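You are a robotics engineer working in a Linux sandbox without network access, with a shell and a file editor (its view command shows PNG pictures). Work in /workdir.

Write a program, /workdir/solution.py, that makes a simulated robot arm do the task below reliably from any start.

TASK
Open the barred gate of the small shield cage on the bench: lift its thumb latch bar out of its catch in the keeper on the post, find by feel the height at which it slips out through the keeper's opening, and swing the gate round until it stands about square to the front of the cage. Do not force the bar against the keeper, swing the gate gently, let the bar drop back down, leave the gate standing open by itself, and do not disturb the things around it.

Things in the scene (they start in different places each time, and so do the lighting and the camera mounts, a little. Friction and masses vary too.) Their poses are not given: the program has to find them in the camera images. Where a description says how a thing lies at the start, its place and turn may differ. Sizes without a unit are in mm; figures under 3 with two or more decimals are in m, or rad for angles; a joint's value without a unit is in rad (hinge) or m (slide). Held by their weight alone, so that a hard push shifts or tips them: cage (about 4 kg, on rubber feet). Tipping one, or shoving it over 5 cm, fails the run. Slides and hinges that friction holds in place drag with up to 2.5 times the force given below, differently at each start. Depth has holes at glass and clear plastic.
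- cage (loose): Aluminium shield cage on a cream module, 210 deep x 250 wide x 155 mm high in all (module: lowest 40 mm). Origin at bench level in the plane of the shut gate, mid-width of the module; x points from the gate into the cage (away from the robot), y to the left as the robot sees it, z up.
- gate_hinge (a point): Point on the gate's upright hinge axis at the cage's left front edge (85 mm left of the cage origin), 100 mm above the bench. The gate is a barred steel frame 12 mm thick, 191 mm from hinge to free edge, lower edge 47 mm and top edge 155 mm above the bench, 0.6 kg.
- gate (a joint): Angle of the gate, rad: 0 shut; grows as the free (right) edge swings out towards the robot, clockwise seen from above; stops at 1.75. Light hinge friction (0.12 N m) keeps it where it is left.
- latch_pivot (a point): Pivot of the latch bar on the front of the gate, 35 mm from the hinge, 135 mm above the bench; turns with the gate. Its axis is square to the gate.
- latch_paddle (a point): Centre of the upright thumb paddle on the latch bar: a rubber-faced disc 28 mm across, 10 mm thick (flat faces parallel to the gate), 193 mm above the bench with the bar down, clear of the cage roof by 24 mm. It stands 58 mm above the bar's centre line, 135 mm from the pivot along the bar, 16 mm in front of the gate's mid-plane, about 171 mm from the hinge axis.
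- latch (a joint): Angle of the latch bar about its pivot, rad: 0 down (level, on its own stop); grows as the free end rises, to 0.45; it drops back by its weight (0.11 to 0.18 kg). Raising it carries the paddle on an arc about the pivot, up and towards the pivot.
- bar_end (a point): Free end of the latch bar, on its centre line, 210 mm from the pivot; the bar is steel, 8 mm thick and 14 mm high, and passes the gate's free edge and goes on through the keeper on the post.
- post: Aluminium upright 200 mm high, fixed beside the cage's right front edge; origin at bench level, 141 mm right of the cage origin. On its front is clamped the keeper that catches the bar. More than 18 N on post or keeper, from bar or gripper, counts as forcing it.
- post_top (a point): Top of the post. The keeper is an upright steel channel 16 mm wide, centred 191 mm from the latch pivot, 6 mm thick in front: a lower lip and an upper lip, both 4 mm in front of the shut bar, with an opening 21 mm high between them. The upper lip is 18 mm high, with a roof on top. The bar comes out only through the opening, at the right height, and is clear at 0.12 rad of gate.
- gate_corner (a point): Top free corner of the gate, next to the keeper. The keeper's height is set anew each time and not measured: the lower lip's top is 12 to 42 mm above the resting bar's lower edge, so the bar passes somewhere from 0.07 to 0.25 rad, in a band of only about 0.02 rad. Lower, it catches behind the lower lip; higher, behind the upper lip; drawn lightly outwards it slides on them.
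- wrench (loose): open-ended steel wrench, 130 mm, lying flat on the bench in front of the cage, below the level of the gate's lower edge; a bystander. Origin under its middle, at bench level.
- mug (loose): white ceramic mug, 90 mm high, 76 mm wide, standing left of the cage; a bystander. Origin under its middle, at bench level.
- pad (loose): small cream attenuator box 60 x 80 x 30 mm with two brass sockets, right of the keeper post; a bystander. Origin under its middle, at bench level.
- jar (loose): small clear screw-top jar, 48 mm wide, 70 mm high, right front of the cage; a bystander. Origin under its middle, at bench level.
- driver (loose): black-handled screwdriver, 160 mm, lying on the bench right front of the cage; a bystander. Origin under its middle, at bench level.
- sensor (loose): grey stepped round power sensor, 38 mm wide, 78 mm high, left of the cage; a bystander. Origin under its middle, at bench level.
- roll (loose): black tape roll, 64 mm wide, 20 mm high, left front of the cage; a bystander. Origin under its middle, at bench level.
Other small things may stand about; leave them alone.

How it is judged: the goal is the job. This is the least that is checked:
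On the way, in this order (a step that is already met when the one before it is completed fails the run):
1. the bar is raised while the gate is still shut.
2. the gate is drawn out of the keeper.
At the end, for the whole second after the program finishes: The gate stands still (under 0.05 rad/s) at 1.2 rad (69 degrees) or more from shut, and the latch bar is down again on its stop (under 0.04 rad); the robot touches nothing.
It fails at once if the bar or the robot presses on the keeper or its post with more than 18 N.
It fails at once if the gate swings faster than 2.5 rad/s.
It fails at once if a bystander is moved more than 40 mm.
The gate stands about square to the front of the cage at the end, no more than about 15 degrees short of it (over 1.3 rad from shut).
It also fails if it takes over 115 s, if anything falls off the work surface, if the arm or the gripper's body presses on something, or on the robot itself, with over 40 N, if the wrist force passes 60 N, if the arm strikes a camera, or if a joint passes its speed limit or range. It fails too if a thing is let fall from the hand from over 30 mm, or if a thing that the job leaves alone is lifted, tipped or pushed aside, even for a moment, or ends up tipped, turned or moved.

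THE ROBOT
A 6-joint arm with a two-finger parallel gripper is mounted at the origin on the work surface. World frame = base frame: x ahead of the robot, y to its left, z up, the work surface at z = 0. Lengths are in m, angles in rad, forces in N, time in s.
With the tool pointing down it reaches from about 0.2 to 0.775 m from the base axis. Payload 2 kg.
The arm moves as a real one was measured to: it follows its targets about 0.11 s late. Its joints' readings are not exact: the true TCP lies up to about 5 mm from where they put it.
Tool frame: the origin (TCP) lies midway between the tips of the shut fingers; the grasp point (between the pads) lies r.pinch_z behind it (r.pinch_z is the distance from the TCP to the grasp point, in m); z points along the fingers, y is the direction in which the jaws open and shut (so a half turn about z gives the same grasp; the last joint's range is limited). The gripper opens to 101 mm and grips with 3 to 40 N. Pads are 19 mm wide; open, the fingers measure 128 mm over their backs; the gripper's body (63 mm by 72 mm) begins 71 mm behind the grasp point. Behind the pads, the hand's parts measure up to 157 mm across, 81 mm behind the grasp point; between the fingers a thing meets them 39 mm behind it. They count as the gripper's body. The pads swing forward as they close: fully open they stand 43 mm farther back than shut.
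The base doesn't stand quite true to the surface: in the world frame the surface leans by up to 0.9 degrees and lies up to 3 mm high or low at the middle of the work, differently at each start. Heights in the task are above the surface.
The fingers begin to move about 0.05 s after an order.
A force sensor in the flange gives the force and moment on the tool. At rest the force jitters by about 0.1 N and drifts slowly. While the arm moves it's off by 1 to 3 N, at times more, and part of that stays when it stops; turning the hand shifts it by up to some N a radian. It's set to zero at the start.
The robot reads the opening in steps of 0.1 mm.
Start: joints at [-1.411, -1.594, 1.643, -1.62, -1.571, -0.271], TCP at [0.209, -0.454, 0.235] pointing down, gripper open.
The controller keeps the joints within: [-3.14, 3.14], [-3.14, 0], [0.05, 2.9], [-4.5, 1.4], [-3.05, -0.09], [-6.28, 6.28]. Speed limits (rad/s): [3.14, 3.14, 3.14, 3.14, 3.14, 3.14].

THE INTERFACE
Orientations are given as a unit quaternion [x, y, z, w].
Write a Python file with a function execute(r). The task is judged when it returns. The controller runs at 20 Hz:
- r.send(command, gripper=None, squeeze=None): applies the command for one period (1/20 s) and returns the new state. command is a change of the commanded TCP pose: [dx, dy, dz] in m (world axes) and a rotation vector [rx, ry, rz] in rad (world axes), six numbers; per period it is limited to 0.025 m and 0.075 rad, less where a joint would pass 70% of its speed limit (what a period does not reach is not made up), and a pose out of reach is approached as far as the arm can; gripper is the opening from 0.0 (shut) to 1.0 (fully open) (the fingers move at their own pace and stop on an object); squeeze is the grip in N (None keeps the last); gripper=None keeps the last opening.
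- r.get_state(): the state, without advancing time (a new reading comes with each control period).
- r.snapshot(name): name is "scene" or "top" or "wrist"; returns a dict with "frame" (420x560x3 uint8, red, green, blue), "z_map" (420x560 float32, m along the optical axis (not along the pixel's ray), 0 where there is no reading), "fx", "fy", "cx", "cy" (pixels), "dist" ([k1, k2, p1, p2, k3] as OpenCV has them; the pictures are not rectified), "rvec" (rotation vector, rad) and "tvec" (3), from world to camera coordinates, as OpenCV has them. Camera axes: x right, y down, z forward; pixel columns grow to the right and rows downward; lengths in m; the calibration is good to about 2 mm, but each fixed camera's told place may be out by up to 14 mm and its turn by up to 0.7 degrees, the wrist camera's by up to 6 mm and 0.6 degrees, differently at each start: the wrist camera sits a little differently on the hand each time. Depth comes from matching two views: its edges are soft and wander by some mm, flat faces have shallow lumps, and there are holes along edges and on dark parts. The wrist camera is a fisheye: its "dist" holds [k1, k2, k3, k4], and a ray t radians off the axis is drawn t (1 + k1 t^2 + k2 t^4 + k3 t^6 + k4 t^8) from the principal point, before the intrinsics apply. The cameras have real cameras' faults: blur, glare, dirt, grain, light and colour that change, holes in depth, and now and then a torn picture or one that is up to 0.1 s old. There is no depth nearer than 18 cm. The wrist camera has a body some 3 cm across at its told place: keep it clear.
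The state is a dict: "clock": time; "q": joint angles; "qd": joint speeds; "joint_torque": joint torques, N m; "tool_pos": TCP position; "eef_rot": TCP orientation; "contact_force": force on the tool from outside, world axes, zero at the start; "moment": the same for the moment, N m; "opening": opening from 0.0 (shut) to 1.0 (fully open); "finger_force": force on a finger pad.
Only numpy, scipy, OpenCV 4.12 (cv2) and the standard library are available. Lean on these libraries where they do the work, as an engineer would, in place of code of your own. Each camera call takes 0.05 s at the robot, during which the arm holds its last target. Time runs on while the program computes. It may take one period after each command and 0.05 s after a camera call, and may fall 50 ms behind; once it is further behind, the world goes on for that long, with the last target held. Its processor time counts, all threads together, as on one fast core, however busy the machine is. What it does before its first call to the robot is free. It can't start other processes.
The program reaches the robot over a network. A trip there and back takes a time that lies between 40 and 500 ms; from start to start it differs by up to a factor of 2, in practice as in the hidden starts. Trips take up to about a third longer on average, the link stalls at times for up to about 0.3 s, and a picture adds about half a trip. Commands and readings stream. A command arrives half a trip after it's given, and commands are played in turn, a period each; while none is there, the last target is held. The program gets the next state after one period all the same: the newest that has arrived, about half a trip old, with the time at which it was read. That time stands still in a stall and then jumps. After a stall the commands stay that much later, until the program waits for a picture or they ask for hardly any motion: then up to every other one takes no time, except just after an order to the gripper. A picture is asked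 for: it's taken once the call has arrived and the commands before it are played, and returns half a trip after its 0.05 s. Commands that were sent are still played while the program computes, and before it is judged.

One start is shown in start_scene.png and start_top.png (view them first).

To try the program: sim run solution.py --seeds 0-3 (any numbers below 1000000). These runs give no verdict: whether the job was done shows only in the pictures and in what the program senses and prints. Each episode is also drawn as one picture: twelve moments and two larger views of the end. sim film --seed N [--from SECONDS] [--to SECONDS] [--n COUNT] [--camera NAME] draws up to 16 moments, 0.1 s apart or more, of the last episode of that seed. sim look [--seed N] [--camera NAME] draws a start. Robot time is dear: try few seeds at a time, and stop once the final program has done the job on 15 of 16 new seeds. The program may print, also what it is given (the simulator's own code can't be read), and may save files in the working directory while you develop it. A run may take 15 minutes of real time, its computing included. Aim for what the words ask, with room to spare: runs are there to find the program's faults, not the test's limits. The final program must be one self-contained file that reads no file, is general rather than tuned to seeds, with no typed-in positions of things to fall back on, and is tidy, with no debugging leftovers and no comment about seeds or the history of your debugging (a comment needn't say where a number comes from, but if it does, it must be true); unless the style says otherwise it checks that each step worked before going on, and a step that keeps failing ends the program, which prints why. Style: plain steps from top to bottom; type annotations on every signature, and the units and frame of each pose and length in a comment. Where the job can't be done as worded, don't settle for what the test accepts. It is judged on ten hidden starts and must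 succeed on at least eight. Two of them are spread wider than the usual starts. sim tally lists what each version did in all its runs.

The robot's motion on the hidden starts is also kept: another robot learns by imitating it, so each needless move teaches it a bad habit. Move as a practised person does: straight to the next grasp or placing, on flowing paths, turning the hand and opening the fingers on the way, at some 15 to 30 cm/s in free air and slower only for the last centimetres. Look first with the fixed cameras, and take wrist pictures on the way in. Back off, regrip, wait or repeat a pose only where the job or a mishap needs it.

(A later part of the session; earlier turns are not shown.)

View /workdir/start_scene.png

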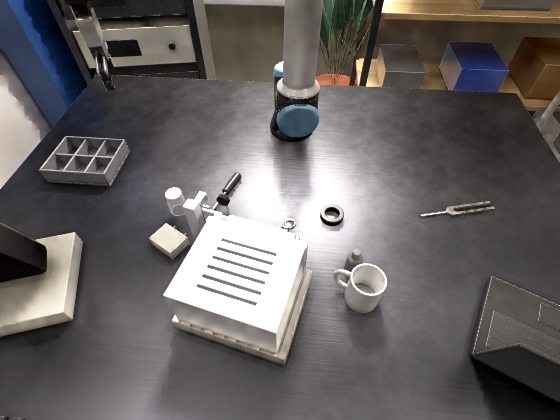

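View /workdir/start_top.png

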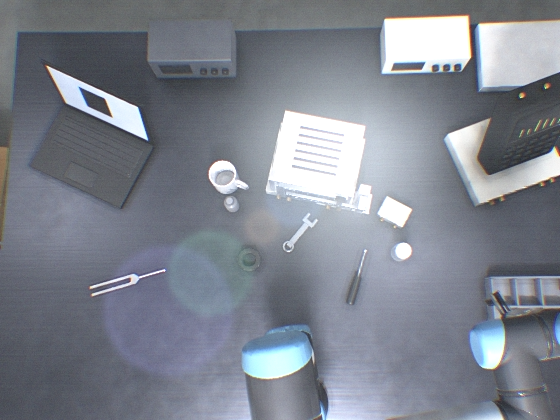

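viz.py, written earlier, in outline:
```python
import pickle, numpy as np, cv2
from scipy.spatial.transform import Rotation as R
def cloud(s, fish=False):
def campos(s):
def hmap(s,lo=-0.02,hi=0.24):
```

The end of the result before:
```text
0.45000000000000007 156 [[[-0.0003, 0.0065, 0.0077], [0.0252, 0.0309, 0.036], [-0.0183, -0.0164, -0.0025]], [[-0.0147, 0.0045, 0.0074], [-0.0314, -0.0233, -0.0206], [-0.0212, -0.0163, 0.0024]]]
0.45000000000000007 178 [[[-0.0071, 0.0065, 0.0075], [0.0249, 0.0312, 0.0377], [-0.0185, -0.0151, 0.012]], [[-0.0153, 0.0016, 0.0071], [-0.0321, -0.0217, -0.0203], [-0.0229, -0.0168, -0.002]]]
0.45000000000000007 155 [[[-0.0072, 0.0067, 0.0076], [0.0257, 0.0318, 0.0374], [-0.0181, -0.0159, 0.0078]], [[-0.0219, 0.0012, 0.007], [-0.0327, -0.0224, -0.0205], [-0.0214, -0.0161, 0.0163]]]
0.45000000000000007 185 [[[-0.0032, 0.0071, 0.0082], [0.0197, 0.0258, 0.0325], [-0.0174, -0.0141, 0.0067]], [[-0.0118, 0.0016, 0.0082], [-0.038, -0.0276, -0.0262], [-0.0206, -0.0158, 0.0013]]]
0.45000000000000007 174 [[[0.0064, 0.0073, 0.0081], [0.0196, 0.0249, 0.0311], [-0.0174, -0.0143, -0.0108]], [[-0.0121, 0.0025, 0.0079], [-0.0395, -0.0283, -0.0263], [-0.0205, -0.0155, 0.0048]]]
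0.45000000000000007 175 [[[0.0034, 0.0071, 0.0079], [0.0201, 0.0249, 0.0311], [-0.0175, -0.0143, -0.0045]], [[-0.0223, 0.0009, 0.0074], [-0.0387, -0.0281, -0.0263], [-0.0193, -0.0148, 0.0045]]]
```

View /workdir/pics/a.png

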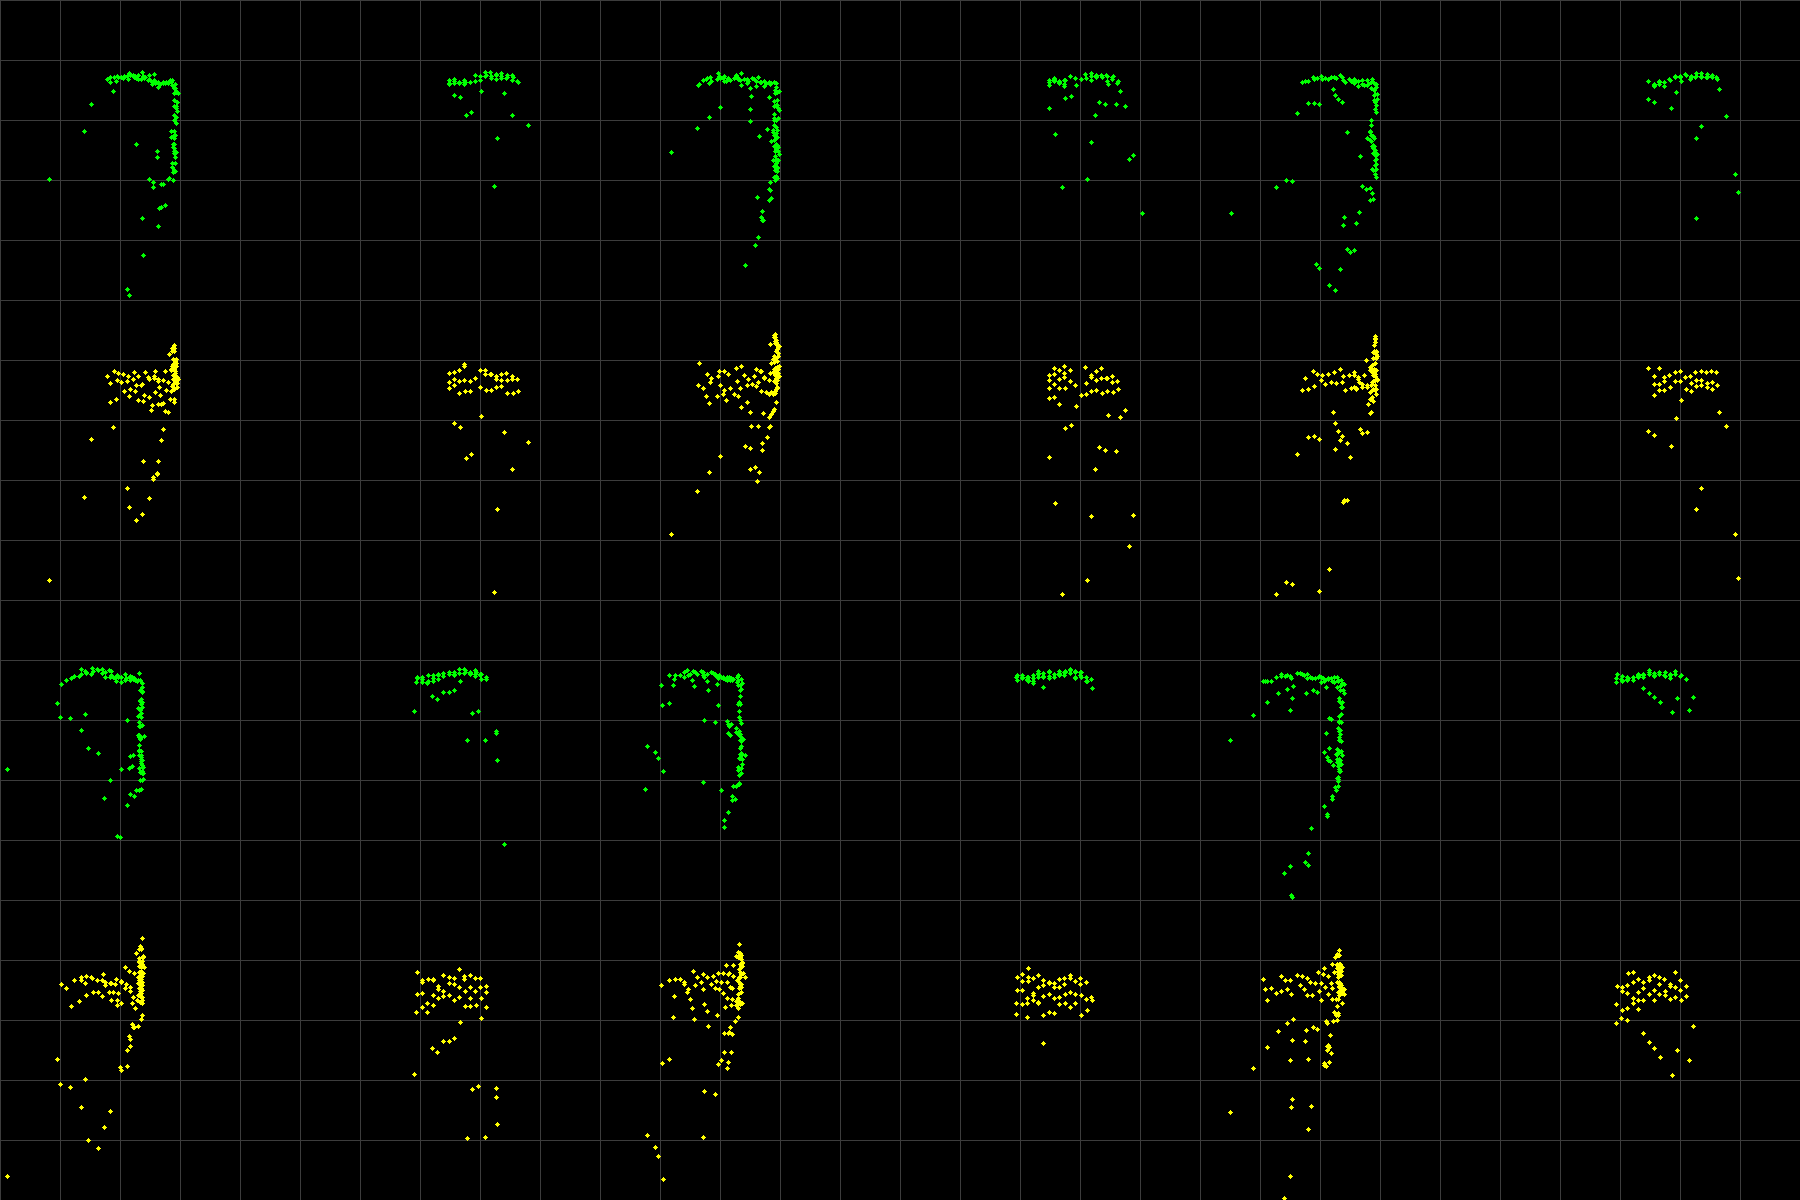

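```bash
cd /workdir; cat > base.py <<'E'
from __future__ import annotations

from dataclasses import dataclass
from typing import Any

import cv2
import numpy as np
from scipy.optimize import least_squares
from scipy.spatial.transform import Rotation

PERIOD = 0.05
FULL_OPENING = 0.101
ROOF_HEIGHT = 0.155
ROOF_SIDE = 0.21
ROOF_CENTRE = np.array([0.10, 0.0, 0.0])
HINGE = np.array([0.0, 0.085, 0.0])
PIVOT = np.array([-0.016, 0.050, 0.135])
PADDLE = np.array([-0.016, -0.085, 0.193])
BOXES = np.array([
    [[0.006, -0.110, 0.040], [0.200, 0.110, 0.155]],
    [[-0.006, -0.106, 0.047], [0.006, 0.085, 0.155]],
    [[-0.020, -0.160, 0.128], [-0.012, 0.050, 0.142]],
    [[0.008, -0.153, 0.000], [0.032, -0.129, 0.200]],
])
GRASP_TURN = Rotation.from_matrix([[0, -1, 0], [-1, 0, 0], [0, 0, -1]])

class StepFailed(Exception):
    pass

@dataclass
class Pose:
    pos: np.ndarray
    rot: Rotation
    def to_world(self, p): return self.pos + self.rot.apply(p)
    def to_local(self, p): return self.rot.inv().apply(p - self.pos)

def point_cloud(shot, stride=1):
    rows, cols = np.nonzero(shot["z_map"][::stride, ::stride] > 0)
    rows, cols = rows * stride, cols * stride
    matrix = np.array([[shot["fx"], 0, shot["cx"]], [0, shot["fy"], shot["cy"]], [0, 0, 1]])
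    dist = np.asarray(shot["dist"], float)
    undistort = cv2.fisheye.undistortPoints if len(dist) == 4 else cv2.undistortPoints
    rays = undistort(np.c_[cols, rows].astype(float)[:, None], matrix, dist)[:, 0]
    points = np.c_[rays, np.ones(len(rays))] * shot["z_map"][rows, cols, None]
    return (points - shot["tvec"]) @ Rotation.from_rotvec(shot["rvec"]).as_matrix()

def find_cage(shot):
    points = point_cloud(shot, 2)
    points = points[(np.hypot(points[:, 0], points[:, 1]) < 1.0) & (points[:, 0] > 0.2)]
    design = np.c_[points[:, :2], np.ones(len(points))]
    height = points[:, 2]
    for band in (0.04, 0.015, 0.007):
        bench = np.abs(height) < band
        plane = np.linalg.lstsq(design[bench], points[bench, 2], rcond=None)[0]
        height = points[:, 2] - design @ plane
    cell = 0.005
    level = points[np.abs(height - ROOF_HEIGHT) < 0.012, :2]
    cells = tuple(((level + [0.0, 1.0]) / cell).astype(int).T)
    grid = np.zeros((201, 401), np.uint8)
    grid[cells] = 1
    grid = cv2.morphologyEx(grid, cv2.MORPH_CLOSE, np.ones((3, 3)))
    grid = cv2.morphologyEx(grid, cv2.MORPH_OPEN, np.ones((7, 7)))
    count, labels = cv2.connectedComponents(grid)
    for label in range(1, count):
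        centre, sides, degrees = cv2.minAreaRect(level[labels[cells] == label].astype(np.float32))
        if np.abs(np.array(sides) - ROOF_SIDE).max() > 0.03: continue
        for quarter in range(4):
            rot = Rotation.from_euler("z", degrees + 90 * quarter, degrees=True)
            cage = Pose(np.r_[centre, np.r_[centre, 1.0] @ plane] - rot.apply(ROOF_CENTRE), rot)
            local = cage.to_local(points[(height > 0.175) & (height < 0.225)])
            n = np.sum(np.hypot(local[:, 0] - 0.01, local[:, 1] + 0.141) < 0.035)
            if n > 5: return cage
    return None

def model_distance(p):
    centres, halves = BOXES.mean(axis=1), np.ptp(BOXES, axis=1) / 2
    q = np.abs(p[:, None] - centres) - halves
    boxes = np.linalg.norm(np.maximum(q, 0), axis=2) + np.minimum(q.max(axis=2), 0)
    d = p - PADDLE
    q = np.c_[np.abs(d[:, 0]) - 0.005, np.hypot(d[:, 1], d[:, 2]) - 0.014]
    disc = np.linalg.norm(np.maximum(q, 0), axis=1) + np.minimum(q.max(axis=1), 0)
    return np.minimum(boxes.min(axis=1), disc)

def refine_cage(points, cage):
    local = cage.to_local(points)
    near = (local[:, 0] > -0.06) & (local[:, 0] < 0.17) & (np.abs(local[:, 1] + 0.05) < 0.14) & (local[:, 2] > 0.12) & (local[:, 2] < 0.225)
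    local = local[near]
    front = np.hypot(local[:, 0], local[:, 1] + 0.11) < 0.07
    local = np.r_[local[front][::2], local[~front][::6]]
    def moved(x): return Rotation.from_rotvec(x[3:]).apply(local - PADDLE) + PADDLE + x[:3]
    x = np.zeros(6)
    for scale in (0.005, 0.001):
        x = least_squares(lambda x: model_distance(moved(x)), x, loss="cauchy", f_scale=scale, x_scale=[1, 1, 1, 10, 10, 10], max_nfev=15).x
    rot = cage.rot * Rotation.from_rotvec(x[3:]).inv()
    return Pose(cage.to_world(PADDLE) - rot.apply(PADDLE + x[:3]), rot), x, moved(x)
E
cat > an4.py <<'E'
from viz import *
from base import *
import time
for f in ('p0','p1','p2','p3'):
    d=pickle.load(open(f'data/{f}.pkl','rb'))
    for n in ('top','scene'):
        t=time.time(); c=find_cage(d[n]); print(f,n,c and (c.pos.round(4),c.rot.as_euler('xyz',degrees=True).round(1)),time.time()-t)
rows=[]
for f in ('w4','w5'):
    d=pickle.load(open(f'data/{f}.pkl','rb')); c=find_cage(d['top']); row=[]
    for w in d['w'][:3]:
        t=time.time(); P=point_cloud(w); t1=time.time(); c2,x,L=refine_cage(P,c); print(c2.to_world(PADDLE).round(4),c2.rot.as_euler('xyz',degrees=True).round(2),x.round(4),len(L),np.mean(abs(model_distance(L))<0.002),t1-t,time.time()-t1)
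        L=c2.to_local(P); L=L[(L[:,2]>0.1)&(L[:,2]<0.225)]
        cm=cv2.applyColorMap(np.clip((L[:,2]-0.1)/0.12*255,0,255).astype(np.uint8)[:,None],cv2.COLORMAP_TURBO)[:,0]
        im=np.zeros((600,600,3),np.uint8); f2=lambda p:(int(-100-p[1]*4000),int(400-p[0]*4000))
        for i in np.argsort(L[:,2]): cv2.circle(im,f2(L[i]),2,cm[i].tolist(),-1)
        for b in list(BOXES)+[[PADDLE-[.005,.014,0],PADDLE+[.005,.014,0]]]: cv2.rectangle(im,f2(b[0]),f2(b[1]),(255,255,255))
        row.append(im)
    rows.append(np.hstack(row))
cv2.imwrite('pics/a.png',np.vstack(rows))
E
OMP_NUM_THREADS=1 python3 an4.py
```

View /workdir/pics/a.png

```text
p0 top (array([0.6018, 0.0493, 0.0042]), array([ 0. ,  0. , 25.4])) 0.051148414611816406
p0 scene (array([ 0.5983,  0.0575, -0.0055]), array([ 0. ,  0. , 25.8])) 0.04190635681152344
p1 top (array([ 0.6364,  0.0253, -0.0103]), array([0. , 0. , 9.2])) 0.03179287910461426
p1 scene (array([ 6.483e-01,  3.000e-04, -1.110e-02]), array([ 0. ,  0. , 10.4])) 0.028749704360961914
p2 top (array([0.6262, 0.0029, 0.0132]), array([ 0. ,  0. , -5.6])) 0.025502920150756836
p2 scene (array([ 0.6066,  0.0115, -0.0053]), array([ 0.,  0., -7.])) 0.021379470825195312
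p3 top (array([ 0.6153, -0.0072,  0.0078]), array([0. , 0. , 5.8])) 0.032721519470214844
p3 scene (array([ 0.5979, -0.0045,  0.0129]), array([0. , 0. , 3.2])) 0.03904843330383301
[ 0.5959 -0.0807  0.1952] [ 0.81 -0.28  3.41] [ 0.0114 -0.0133  0.0058 -0.0141  0.0052  0.0424] 2300 0.8878260869565218 0.06781220436096191 0.25368189811706543
[ 0.5951 -0.0811  0.1952] [ 0.94 -0.24  3.54] [ 0.0121 -0.0129  0.0058 -0.0163  0.0045  0.0403] 2839 0.8717858400845369 0.06459593772888184 0.2583322525024414
[ 0.5963 -0.0812  0.1952] [ 0.87 -0.29  3.92] [ 0.0109 -0.0128  0.0058 -0.0151  0.0052  0.0335] 3212 0.8776463262764632 0.04597187042236328 0.2589435577392578
[ 0.6453 -0.0775  0.1898] [ 0.44  0.78 10.21] [-0.008   0.018  -0.0074 -0.0075 -0.0136 -0.0182] 2576 0.8055124223602484 0.04306960105895996 0.2546205520629883
[ 0.6445 -0.0788  0.19  ] [ 0.42  0.78 10.81] [-0.0067  0.0192 -0.0075 -0.0072 -0.0136 -0.0286] 3254 0.7802704363859865 0.0448760986328125 0.24156856536865234
[ 0.6438 -0.0775  0.1899] [ 0.48  0.84 10.55] [-0.0064  0.0177 -0.0074 -0.0082 -0.0147 -0.024 ] 3705 0.7765182186234818 0.04524827003479004 0.2922666072845459
```

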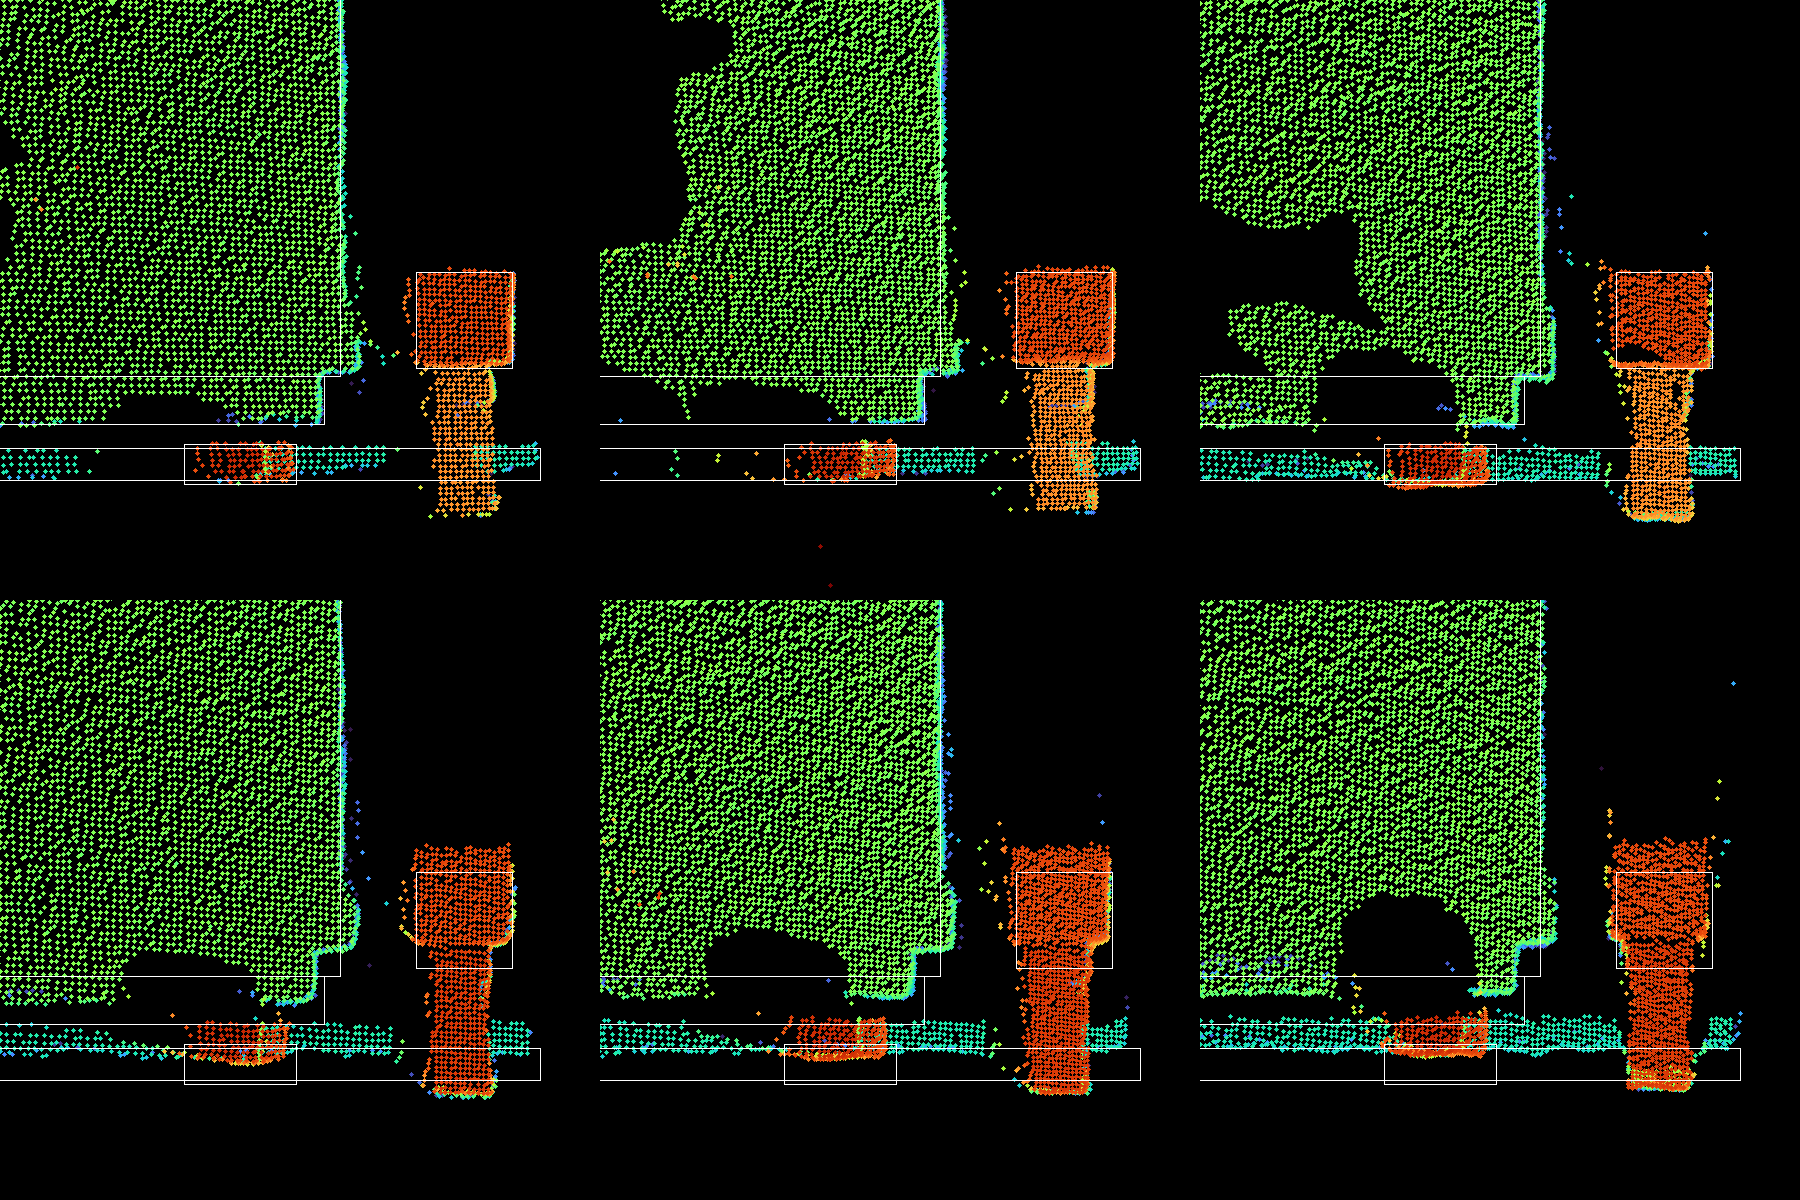

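```bash
cd /workdir; python3 - <<'E'
s=open('base.py').read()
s=s[:s.index('def model_distance')]+'''
def robust_fit(inputs, values, scale):
    design = np.c_[inputs, np.ones(len(values))]
    start = np.r_[np.zeros(design.shape[1] - 1), np.median(values)]
    return least_squares(lambda c: design @ c - values, start, jac=lambda c: design, loss="cauchy", f_scale=scale).x

def inside(points, low, high):
    return points[np.all((points > low) & (points < high), axis=1)]

def refine_cage(points, cage):
    points = cage.to_world(inside(cage.to_local(points), [-0.08, -0.2, 0.08], [0.25, 0.1, 0.235]))
    roof = inside(cage.to_local(points), [0.03, -0.09, 0.13], [0.18, 0.08, 0.18])[::3]
    sx, sy, h = robust_fit(roof[:, :2], roof[:, 2], 0.001)
    cage = Pose(cage.to_world([0, 0, h - ROOF_HEIGHT]), cage.rot * Rotation.from_rotvec([sy, -sx, 0]))
    wall = inside(cage.to_local(points), [0.045, -0.15, 0.11], [0.17, -0.07, 0.149])
    slope, y = robust_fit(wall[:, 0], wall[:, 1], 0.001)
    cage = Pose(cage.to_world([0, y + 0.110, 0]), cage.rot * Rotation.from_rotvec([0, 0, np.arctan(slope)]))
    pad = inside(cage.to_local(points), PADDLE - [0.04, 0.018, 0.005], PADDLE + [0.04, 0.018, 0.02])
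    x = np.mean(np.percentile(pad[:, 0], [15, 85]))
    print(len(roof), len(wall), len(pad), np.percentile(pad, [5, 50, 95], axis=0).T.round(4).tolist())
    return Pose(cage.to_world([x - PADDLE[0], 0, 0]), cage.rot)
'''
open('base.py','w').write(s)
s=open('an4.py').read()
s=s.replace("c2,x,L=refine_cage","c2=refine_cage").replace("x.round(4),len(L),np.mean(abs(model_distance(L))<0.002),","").replace("('p0','p1','p2','p3')","()")
open('an4.py','w').write(s)
E
OMP_NUM_THREADS=1 python3 an4.py
```

View /workdir/pics/a.png

```text
1594 425 121 [[-0.028, -0.0229, -0.0187], [-0.0956, -0.0876, -0.0756], [0.1928, 0.2039, 0.2071]]
[ 0.5964 -0.0827  0.1954] [ 0.92 -0.16  4.18] 0.06724286079406738 0.024082183837890625
1624 599 167 [[-0.0278, -0.0242, -0.0196], [-0.0967, -0.0886, -0.075], [0.1938, 0.2042, 0.2068]]
[ 0.5958 -0.0826  0.1955] [ 1.07 -0.13  4.12] 0.0520319938659668 0.017954111099243164
2529 354 229 [[-0.0287, -0.025, -0.0189], [-0.0956, -0.0862, -0.0743], [0.1904, 0.2032, 0.2065]]
[ 0.5953 -0.0818  0.1955] [ 0.91 -0.14  3.98] 0.04927396774291992 0.021381378173828125
1569 282 154 [[-0.0117, -0.0079, -0.0025], [-0.095, -0.0857, -0.0737], [0.1903, 0.2041, 0.2075]]
[ 0.6504 -0.0777  0.1897] [ 0.57  0.75 10.63] 0.05431509017944336 0.01839423179626465
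1667 457 226 [[-0.0124, -0.0084, -0.0029], [-0.0956, -0.0863, -0.0734], [0.1922, 0.2038, 0.2073]]
[ 0.6503 -0.0781  0.1899] [ 0.5   0.77 10.83] 0.0448300838470459 0.0349123477935791
2427 106 265 [[-0.0119, -0.0092, -0.0031], [-0.0951, -0.0851, -0.0728], [0.1907, 0.2036, 0.2073]]
[ 0.6502 -0.0774  0.1897] [ 0.52  0.81 10.85] 0.05403447151184082 0.02007460594177246
```

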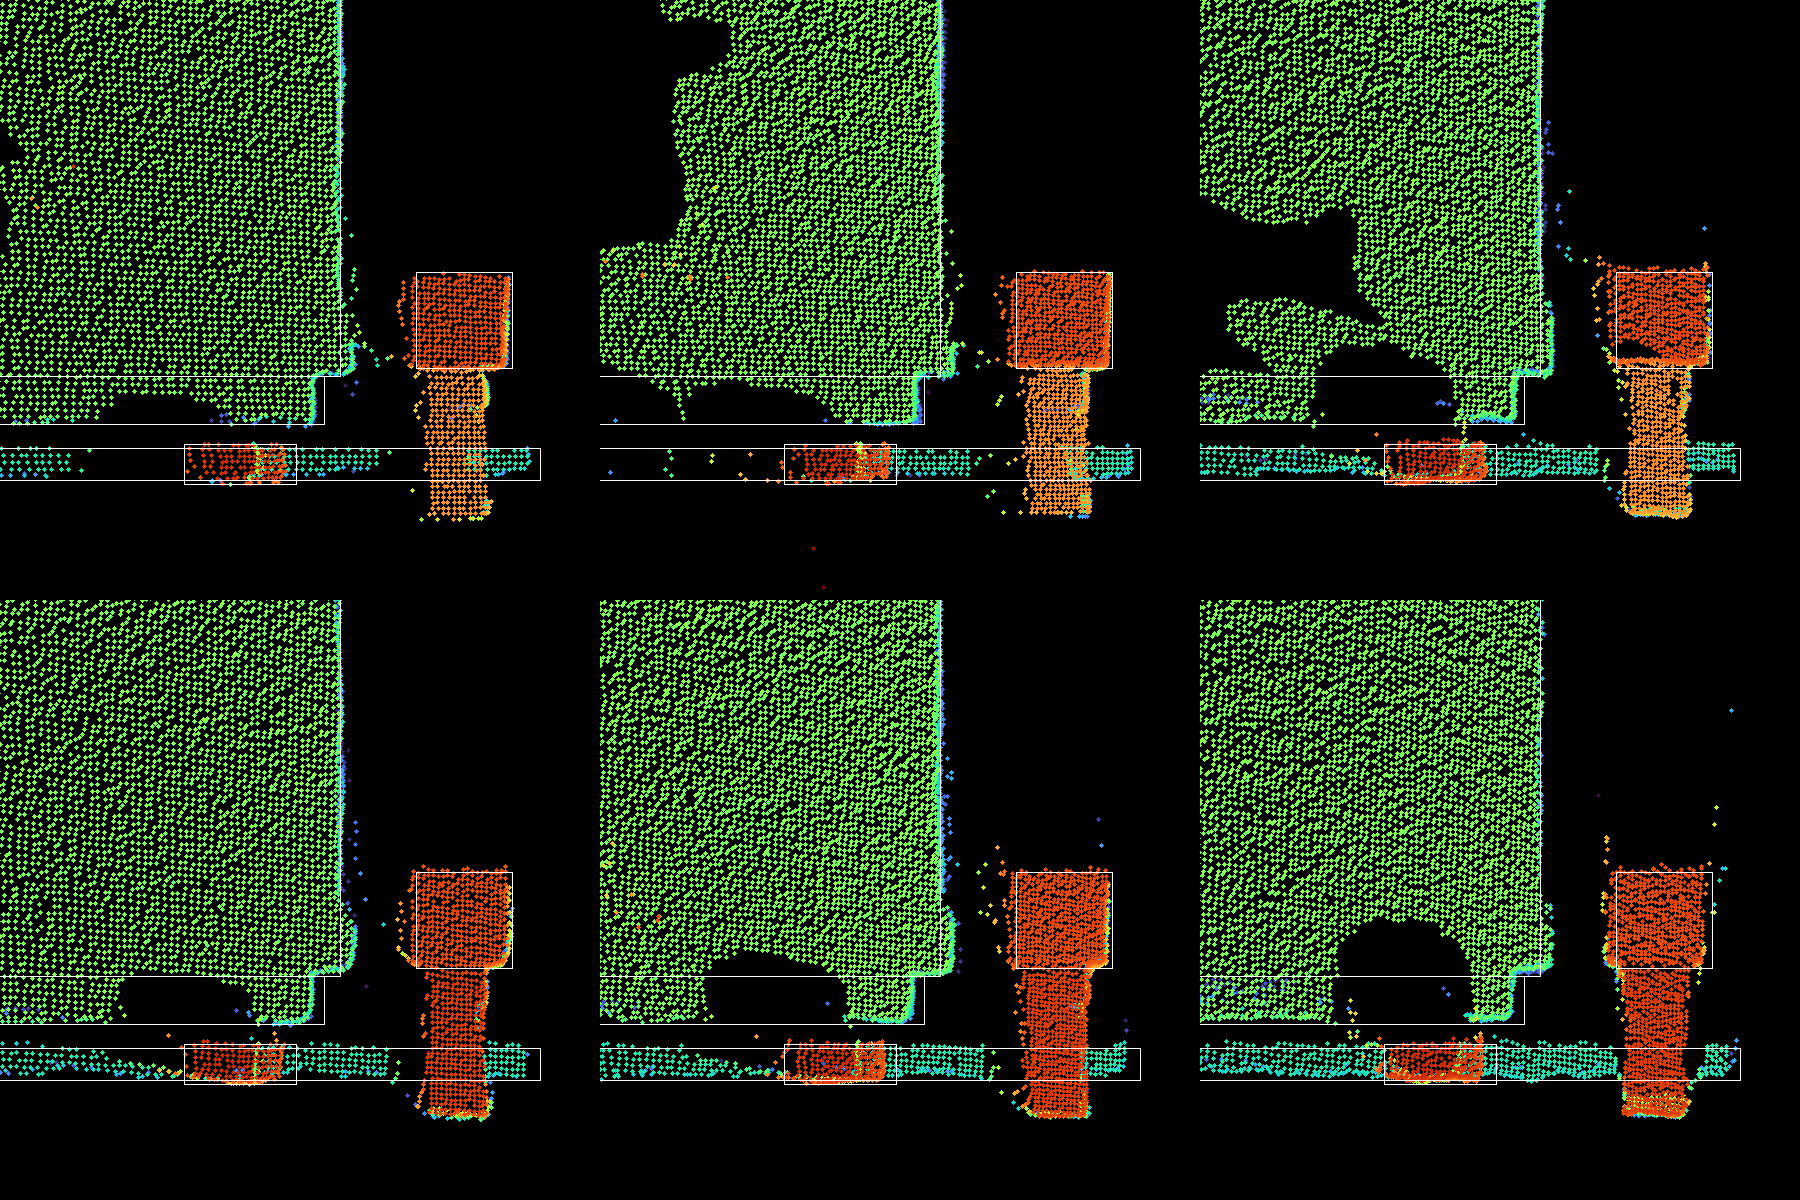

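```bash
cd /workdir; sed -i 's/y + 0.110, 0/y + 0.1118, 0/' base.py; cat > exp1.py <<'E'
import pickle, os, sys, types, time
m=types.ModuleType('base'); sys.modules['base']=m
exec(open('/workdir/base.py').read(), m.__dict__)
from base import *
def execute(r):
    s=r.get_state(); d={'log':[]}
    d['top']=r.snapshot('top'); cage=find_cage(d['top'])
    cur=Pose(s['tool_pos'].copy(),Rotation.from_quat(s['eef_rot'])); info={}
    def step(p,g=None,sq=None):
        s=r.send(np.r_[p.pos-cur.pos,(p.rot*cur.rot.inv()).as_rotvec()],gripper=g,squeeze=sq); cur.pos,cur.rot=p.pos,p.rot
        d['log'].append(dict(s,cmd=p.pos,**info)); return s
    def go(p,T,g=None):
        p0,R0=cur.pos,cur.rot; rv=(p.rot*R0.inv()).as_rotvec(); u=np.linspace(0,1,int(T*20)+1)[1:]
        for u in u*u*(3-2*u): step(Pose(p0+(p.pos-p0)*u,Rotation.from_rotvec(rv*u)*R0),g)
    def hold(n,g=None,sq=None): return [step(Pose(cur.pos,cur.rot),g,sq) for i in range(n)]
    def grip(latch,out,up=0):
        L=Rotation.from_rotvec([-latch,0,0]); G=Rotation.from_rotvec([0,0,-out/0.17])
        p=PIVOT+L.apply(PADDLE+[0,0,up-0.015]-PIVOT)
        return Pose(cage.to_world(HINGE+G.apply(p-HINGE)),cage.rot*G*L*GRASP_TURN)
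    go(grip(0,0,0.085),3,0.3); hold(4)
    w=d['wrist']=r.snapshot('wrist'); P=point_cloud(w); cage=refine_cage(P,cage); d['hand']=(cur.pos,cur.rot)
    T=inside(cur.to_local(P),[-0.02,-0.04,-0.03],[0.02,0.04,0.005]); top=np.percentile(T[:,0],70); T=T[abs(T[:,0]-top)<0.002]
    y=np.mean([np.percentile(T[T[:,1]*g>0,1],[10,90]) for g in (1,-1)]); print('fingers',len(T),top,y,np.percentile(T[:,2],[50,90]))
    K=inside(cage.to_local(P),[-0.025,-0.146,0.16],[0,-0.136,0.23]); print('keeper top',np.median(K[:,2])); d['ktop']=np.median(K[:,2])
    cage=Pose(cage.pos-cur.rot.apply([0,y,0]),cage.rot); d['cage']=(cage.pos,cage.rot)
    go(grip(0,0.001),1.2); S=hold(14); f0=np.mean([s['contact_force'] for s in S[-4:]],axis=0); d['f0']=f0
    F=lambda s: cage.rot.inv().apply(s['contact_force']-f0)
    hold(25,0.0,15)
    out=0.001
    while F(r.get_state())[0]<5 and out<0.008: out+=0.00005; step(grip(0,out))
    hold(20); print('out',out,F(r.get_state()))
    lat=0
    while lat<0.28 and np.linalg.norm(F(r.get_state()))<13:
        lat+=0.001; step(grip(lat,out))
    hold(20); print('lat',lat,F(r.get_state()))
    pickle.dump(d,open(f'data/e1_{d["top"]["tvec"][0]:.4f}.pkl','wb'))
E
sim run exp1.py --seeds 0-2
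cat > an5.py <<'E'
from viz import *
from base import *
import glob,sys
pl=[]
for f in sorted(glob.glob(sys.argv[1])):
    d=pickle.load(open(f,'rb')); c=Pose(*d['cage']); lg=[s for s in d['log'] if s['clock']>5]; print(f,d['ktop'])
    t=np.array([s['clock'] for s in lg]); F=c.rot.inv().apply(np.array([s['contact_force'] for s in lg])-d['f0'])
    P=c.to_local(np.array([s['tool_pos'] for s in lg])); Cm=c.to_local(np.array([s['cmd'] for s in lg]))
    pl.append(plot([('F',F),('x',np.c_[P[:,0],Cm[:,0]]*1e3),('z, opening',np.c_[(np.c_[P[:,2],Cm[:,2]].clip(0,.22)-.178)*1e3,[s['opening']*101 for s in lg],[s['finger_force'] for s in lg]])],t))
cv2.imwrite('pics/a.png',np.vstack(pl))
E
python3 an5.py 'data/e1*'
```

View /workdir/pics/a.png

```text
seed 0: ran (21.27 s)
  peaks (forces smoothed over 0.04 s; joint_speed as a share of its limit): {'wrist_N': 17.92, 'joint_speed': 0.23}
  printed:
    1649 507 133 [[-0.0273, -0.0234, -0.0195], [-0.0965, -0.0887, -0.0751], [0.1945, 0.2044, 0.2069]]
    fingers 137 0.007358336514580386 0.00224807534023843 [-0.01458362 -0.01074007]
    keeper top 0.18801338078097643
    out 0.004749999999999998 [ 7.18327653 -1.3989373  -1.85637414]
    lat 0.1350000000000001 [  3.39231978  -4.57837363 -19.10476098]
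seed 1: ran (22.79 s)
  peaks (forces smoothed over 0.04 s; joint_speed as a share of its limit): {'wrist_N': 16.32, 'joint_speed': 0.24}
  printed:
    1565 435 213 [[-0.0122, -0.0086, -0.0025], [-0.0964, -0.0875, -0.0756], [0.1934, 0.2043, 0.2075]]
    fingers 143 0.007647055911702374 -0.0038515127070029437 [-0.01460645 -0.01003774]
    keeper top 0.20298486777930805
    out 0.003100000000000001 [ 7.75694247 -1.05400439 -0.95188681]
    lat 0.20500000000000015 [  4.24250797  -5.72495644 -14.90254071]
seed 2: ran (23.27 s)
  peaks (forces smoothed over 0.04 s; joint_speed as a share of its limit): {'wrist_N': 17.66, 'joint_speed': 0.27}
  printed:
    1619 452 124 [[-0.0373, -0.0334, -0.0294], [-0.0981, -0.0898, -0.0768], [0.1935, 0.2037, 0.207]]
    fingers 207 0.005336314156137829 0.0016478636071671632 [-0.01345401 -0.00817197]
    keeper top 0.204211944397039
    out 0.003050000000000001 [ 7.41638155 -1.42631669 -1.4837494 ]
    lat 0.21200000000000016 [  2.30316473  -3.41634399 -17.97516888]
seed 0 drawn, picture: /workdir/pics/film_9_0.png
seed 1 drawn, picture: /workdir/pics/film_9_1.png
seed 2 drawn, picture: /workdir/pics/film_9_2.png
3 run
data/e1_0.0082.pkl 0.18801338078097643
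data/e1_0.0406.pkl 0.20298486777930805
data/e1_0.0425.pkl 0.204211944397039
```

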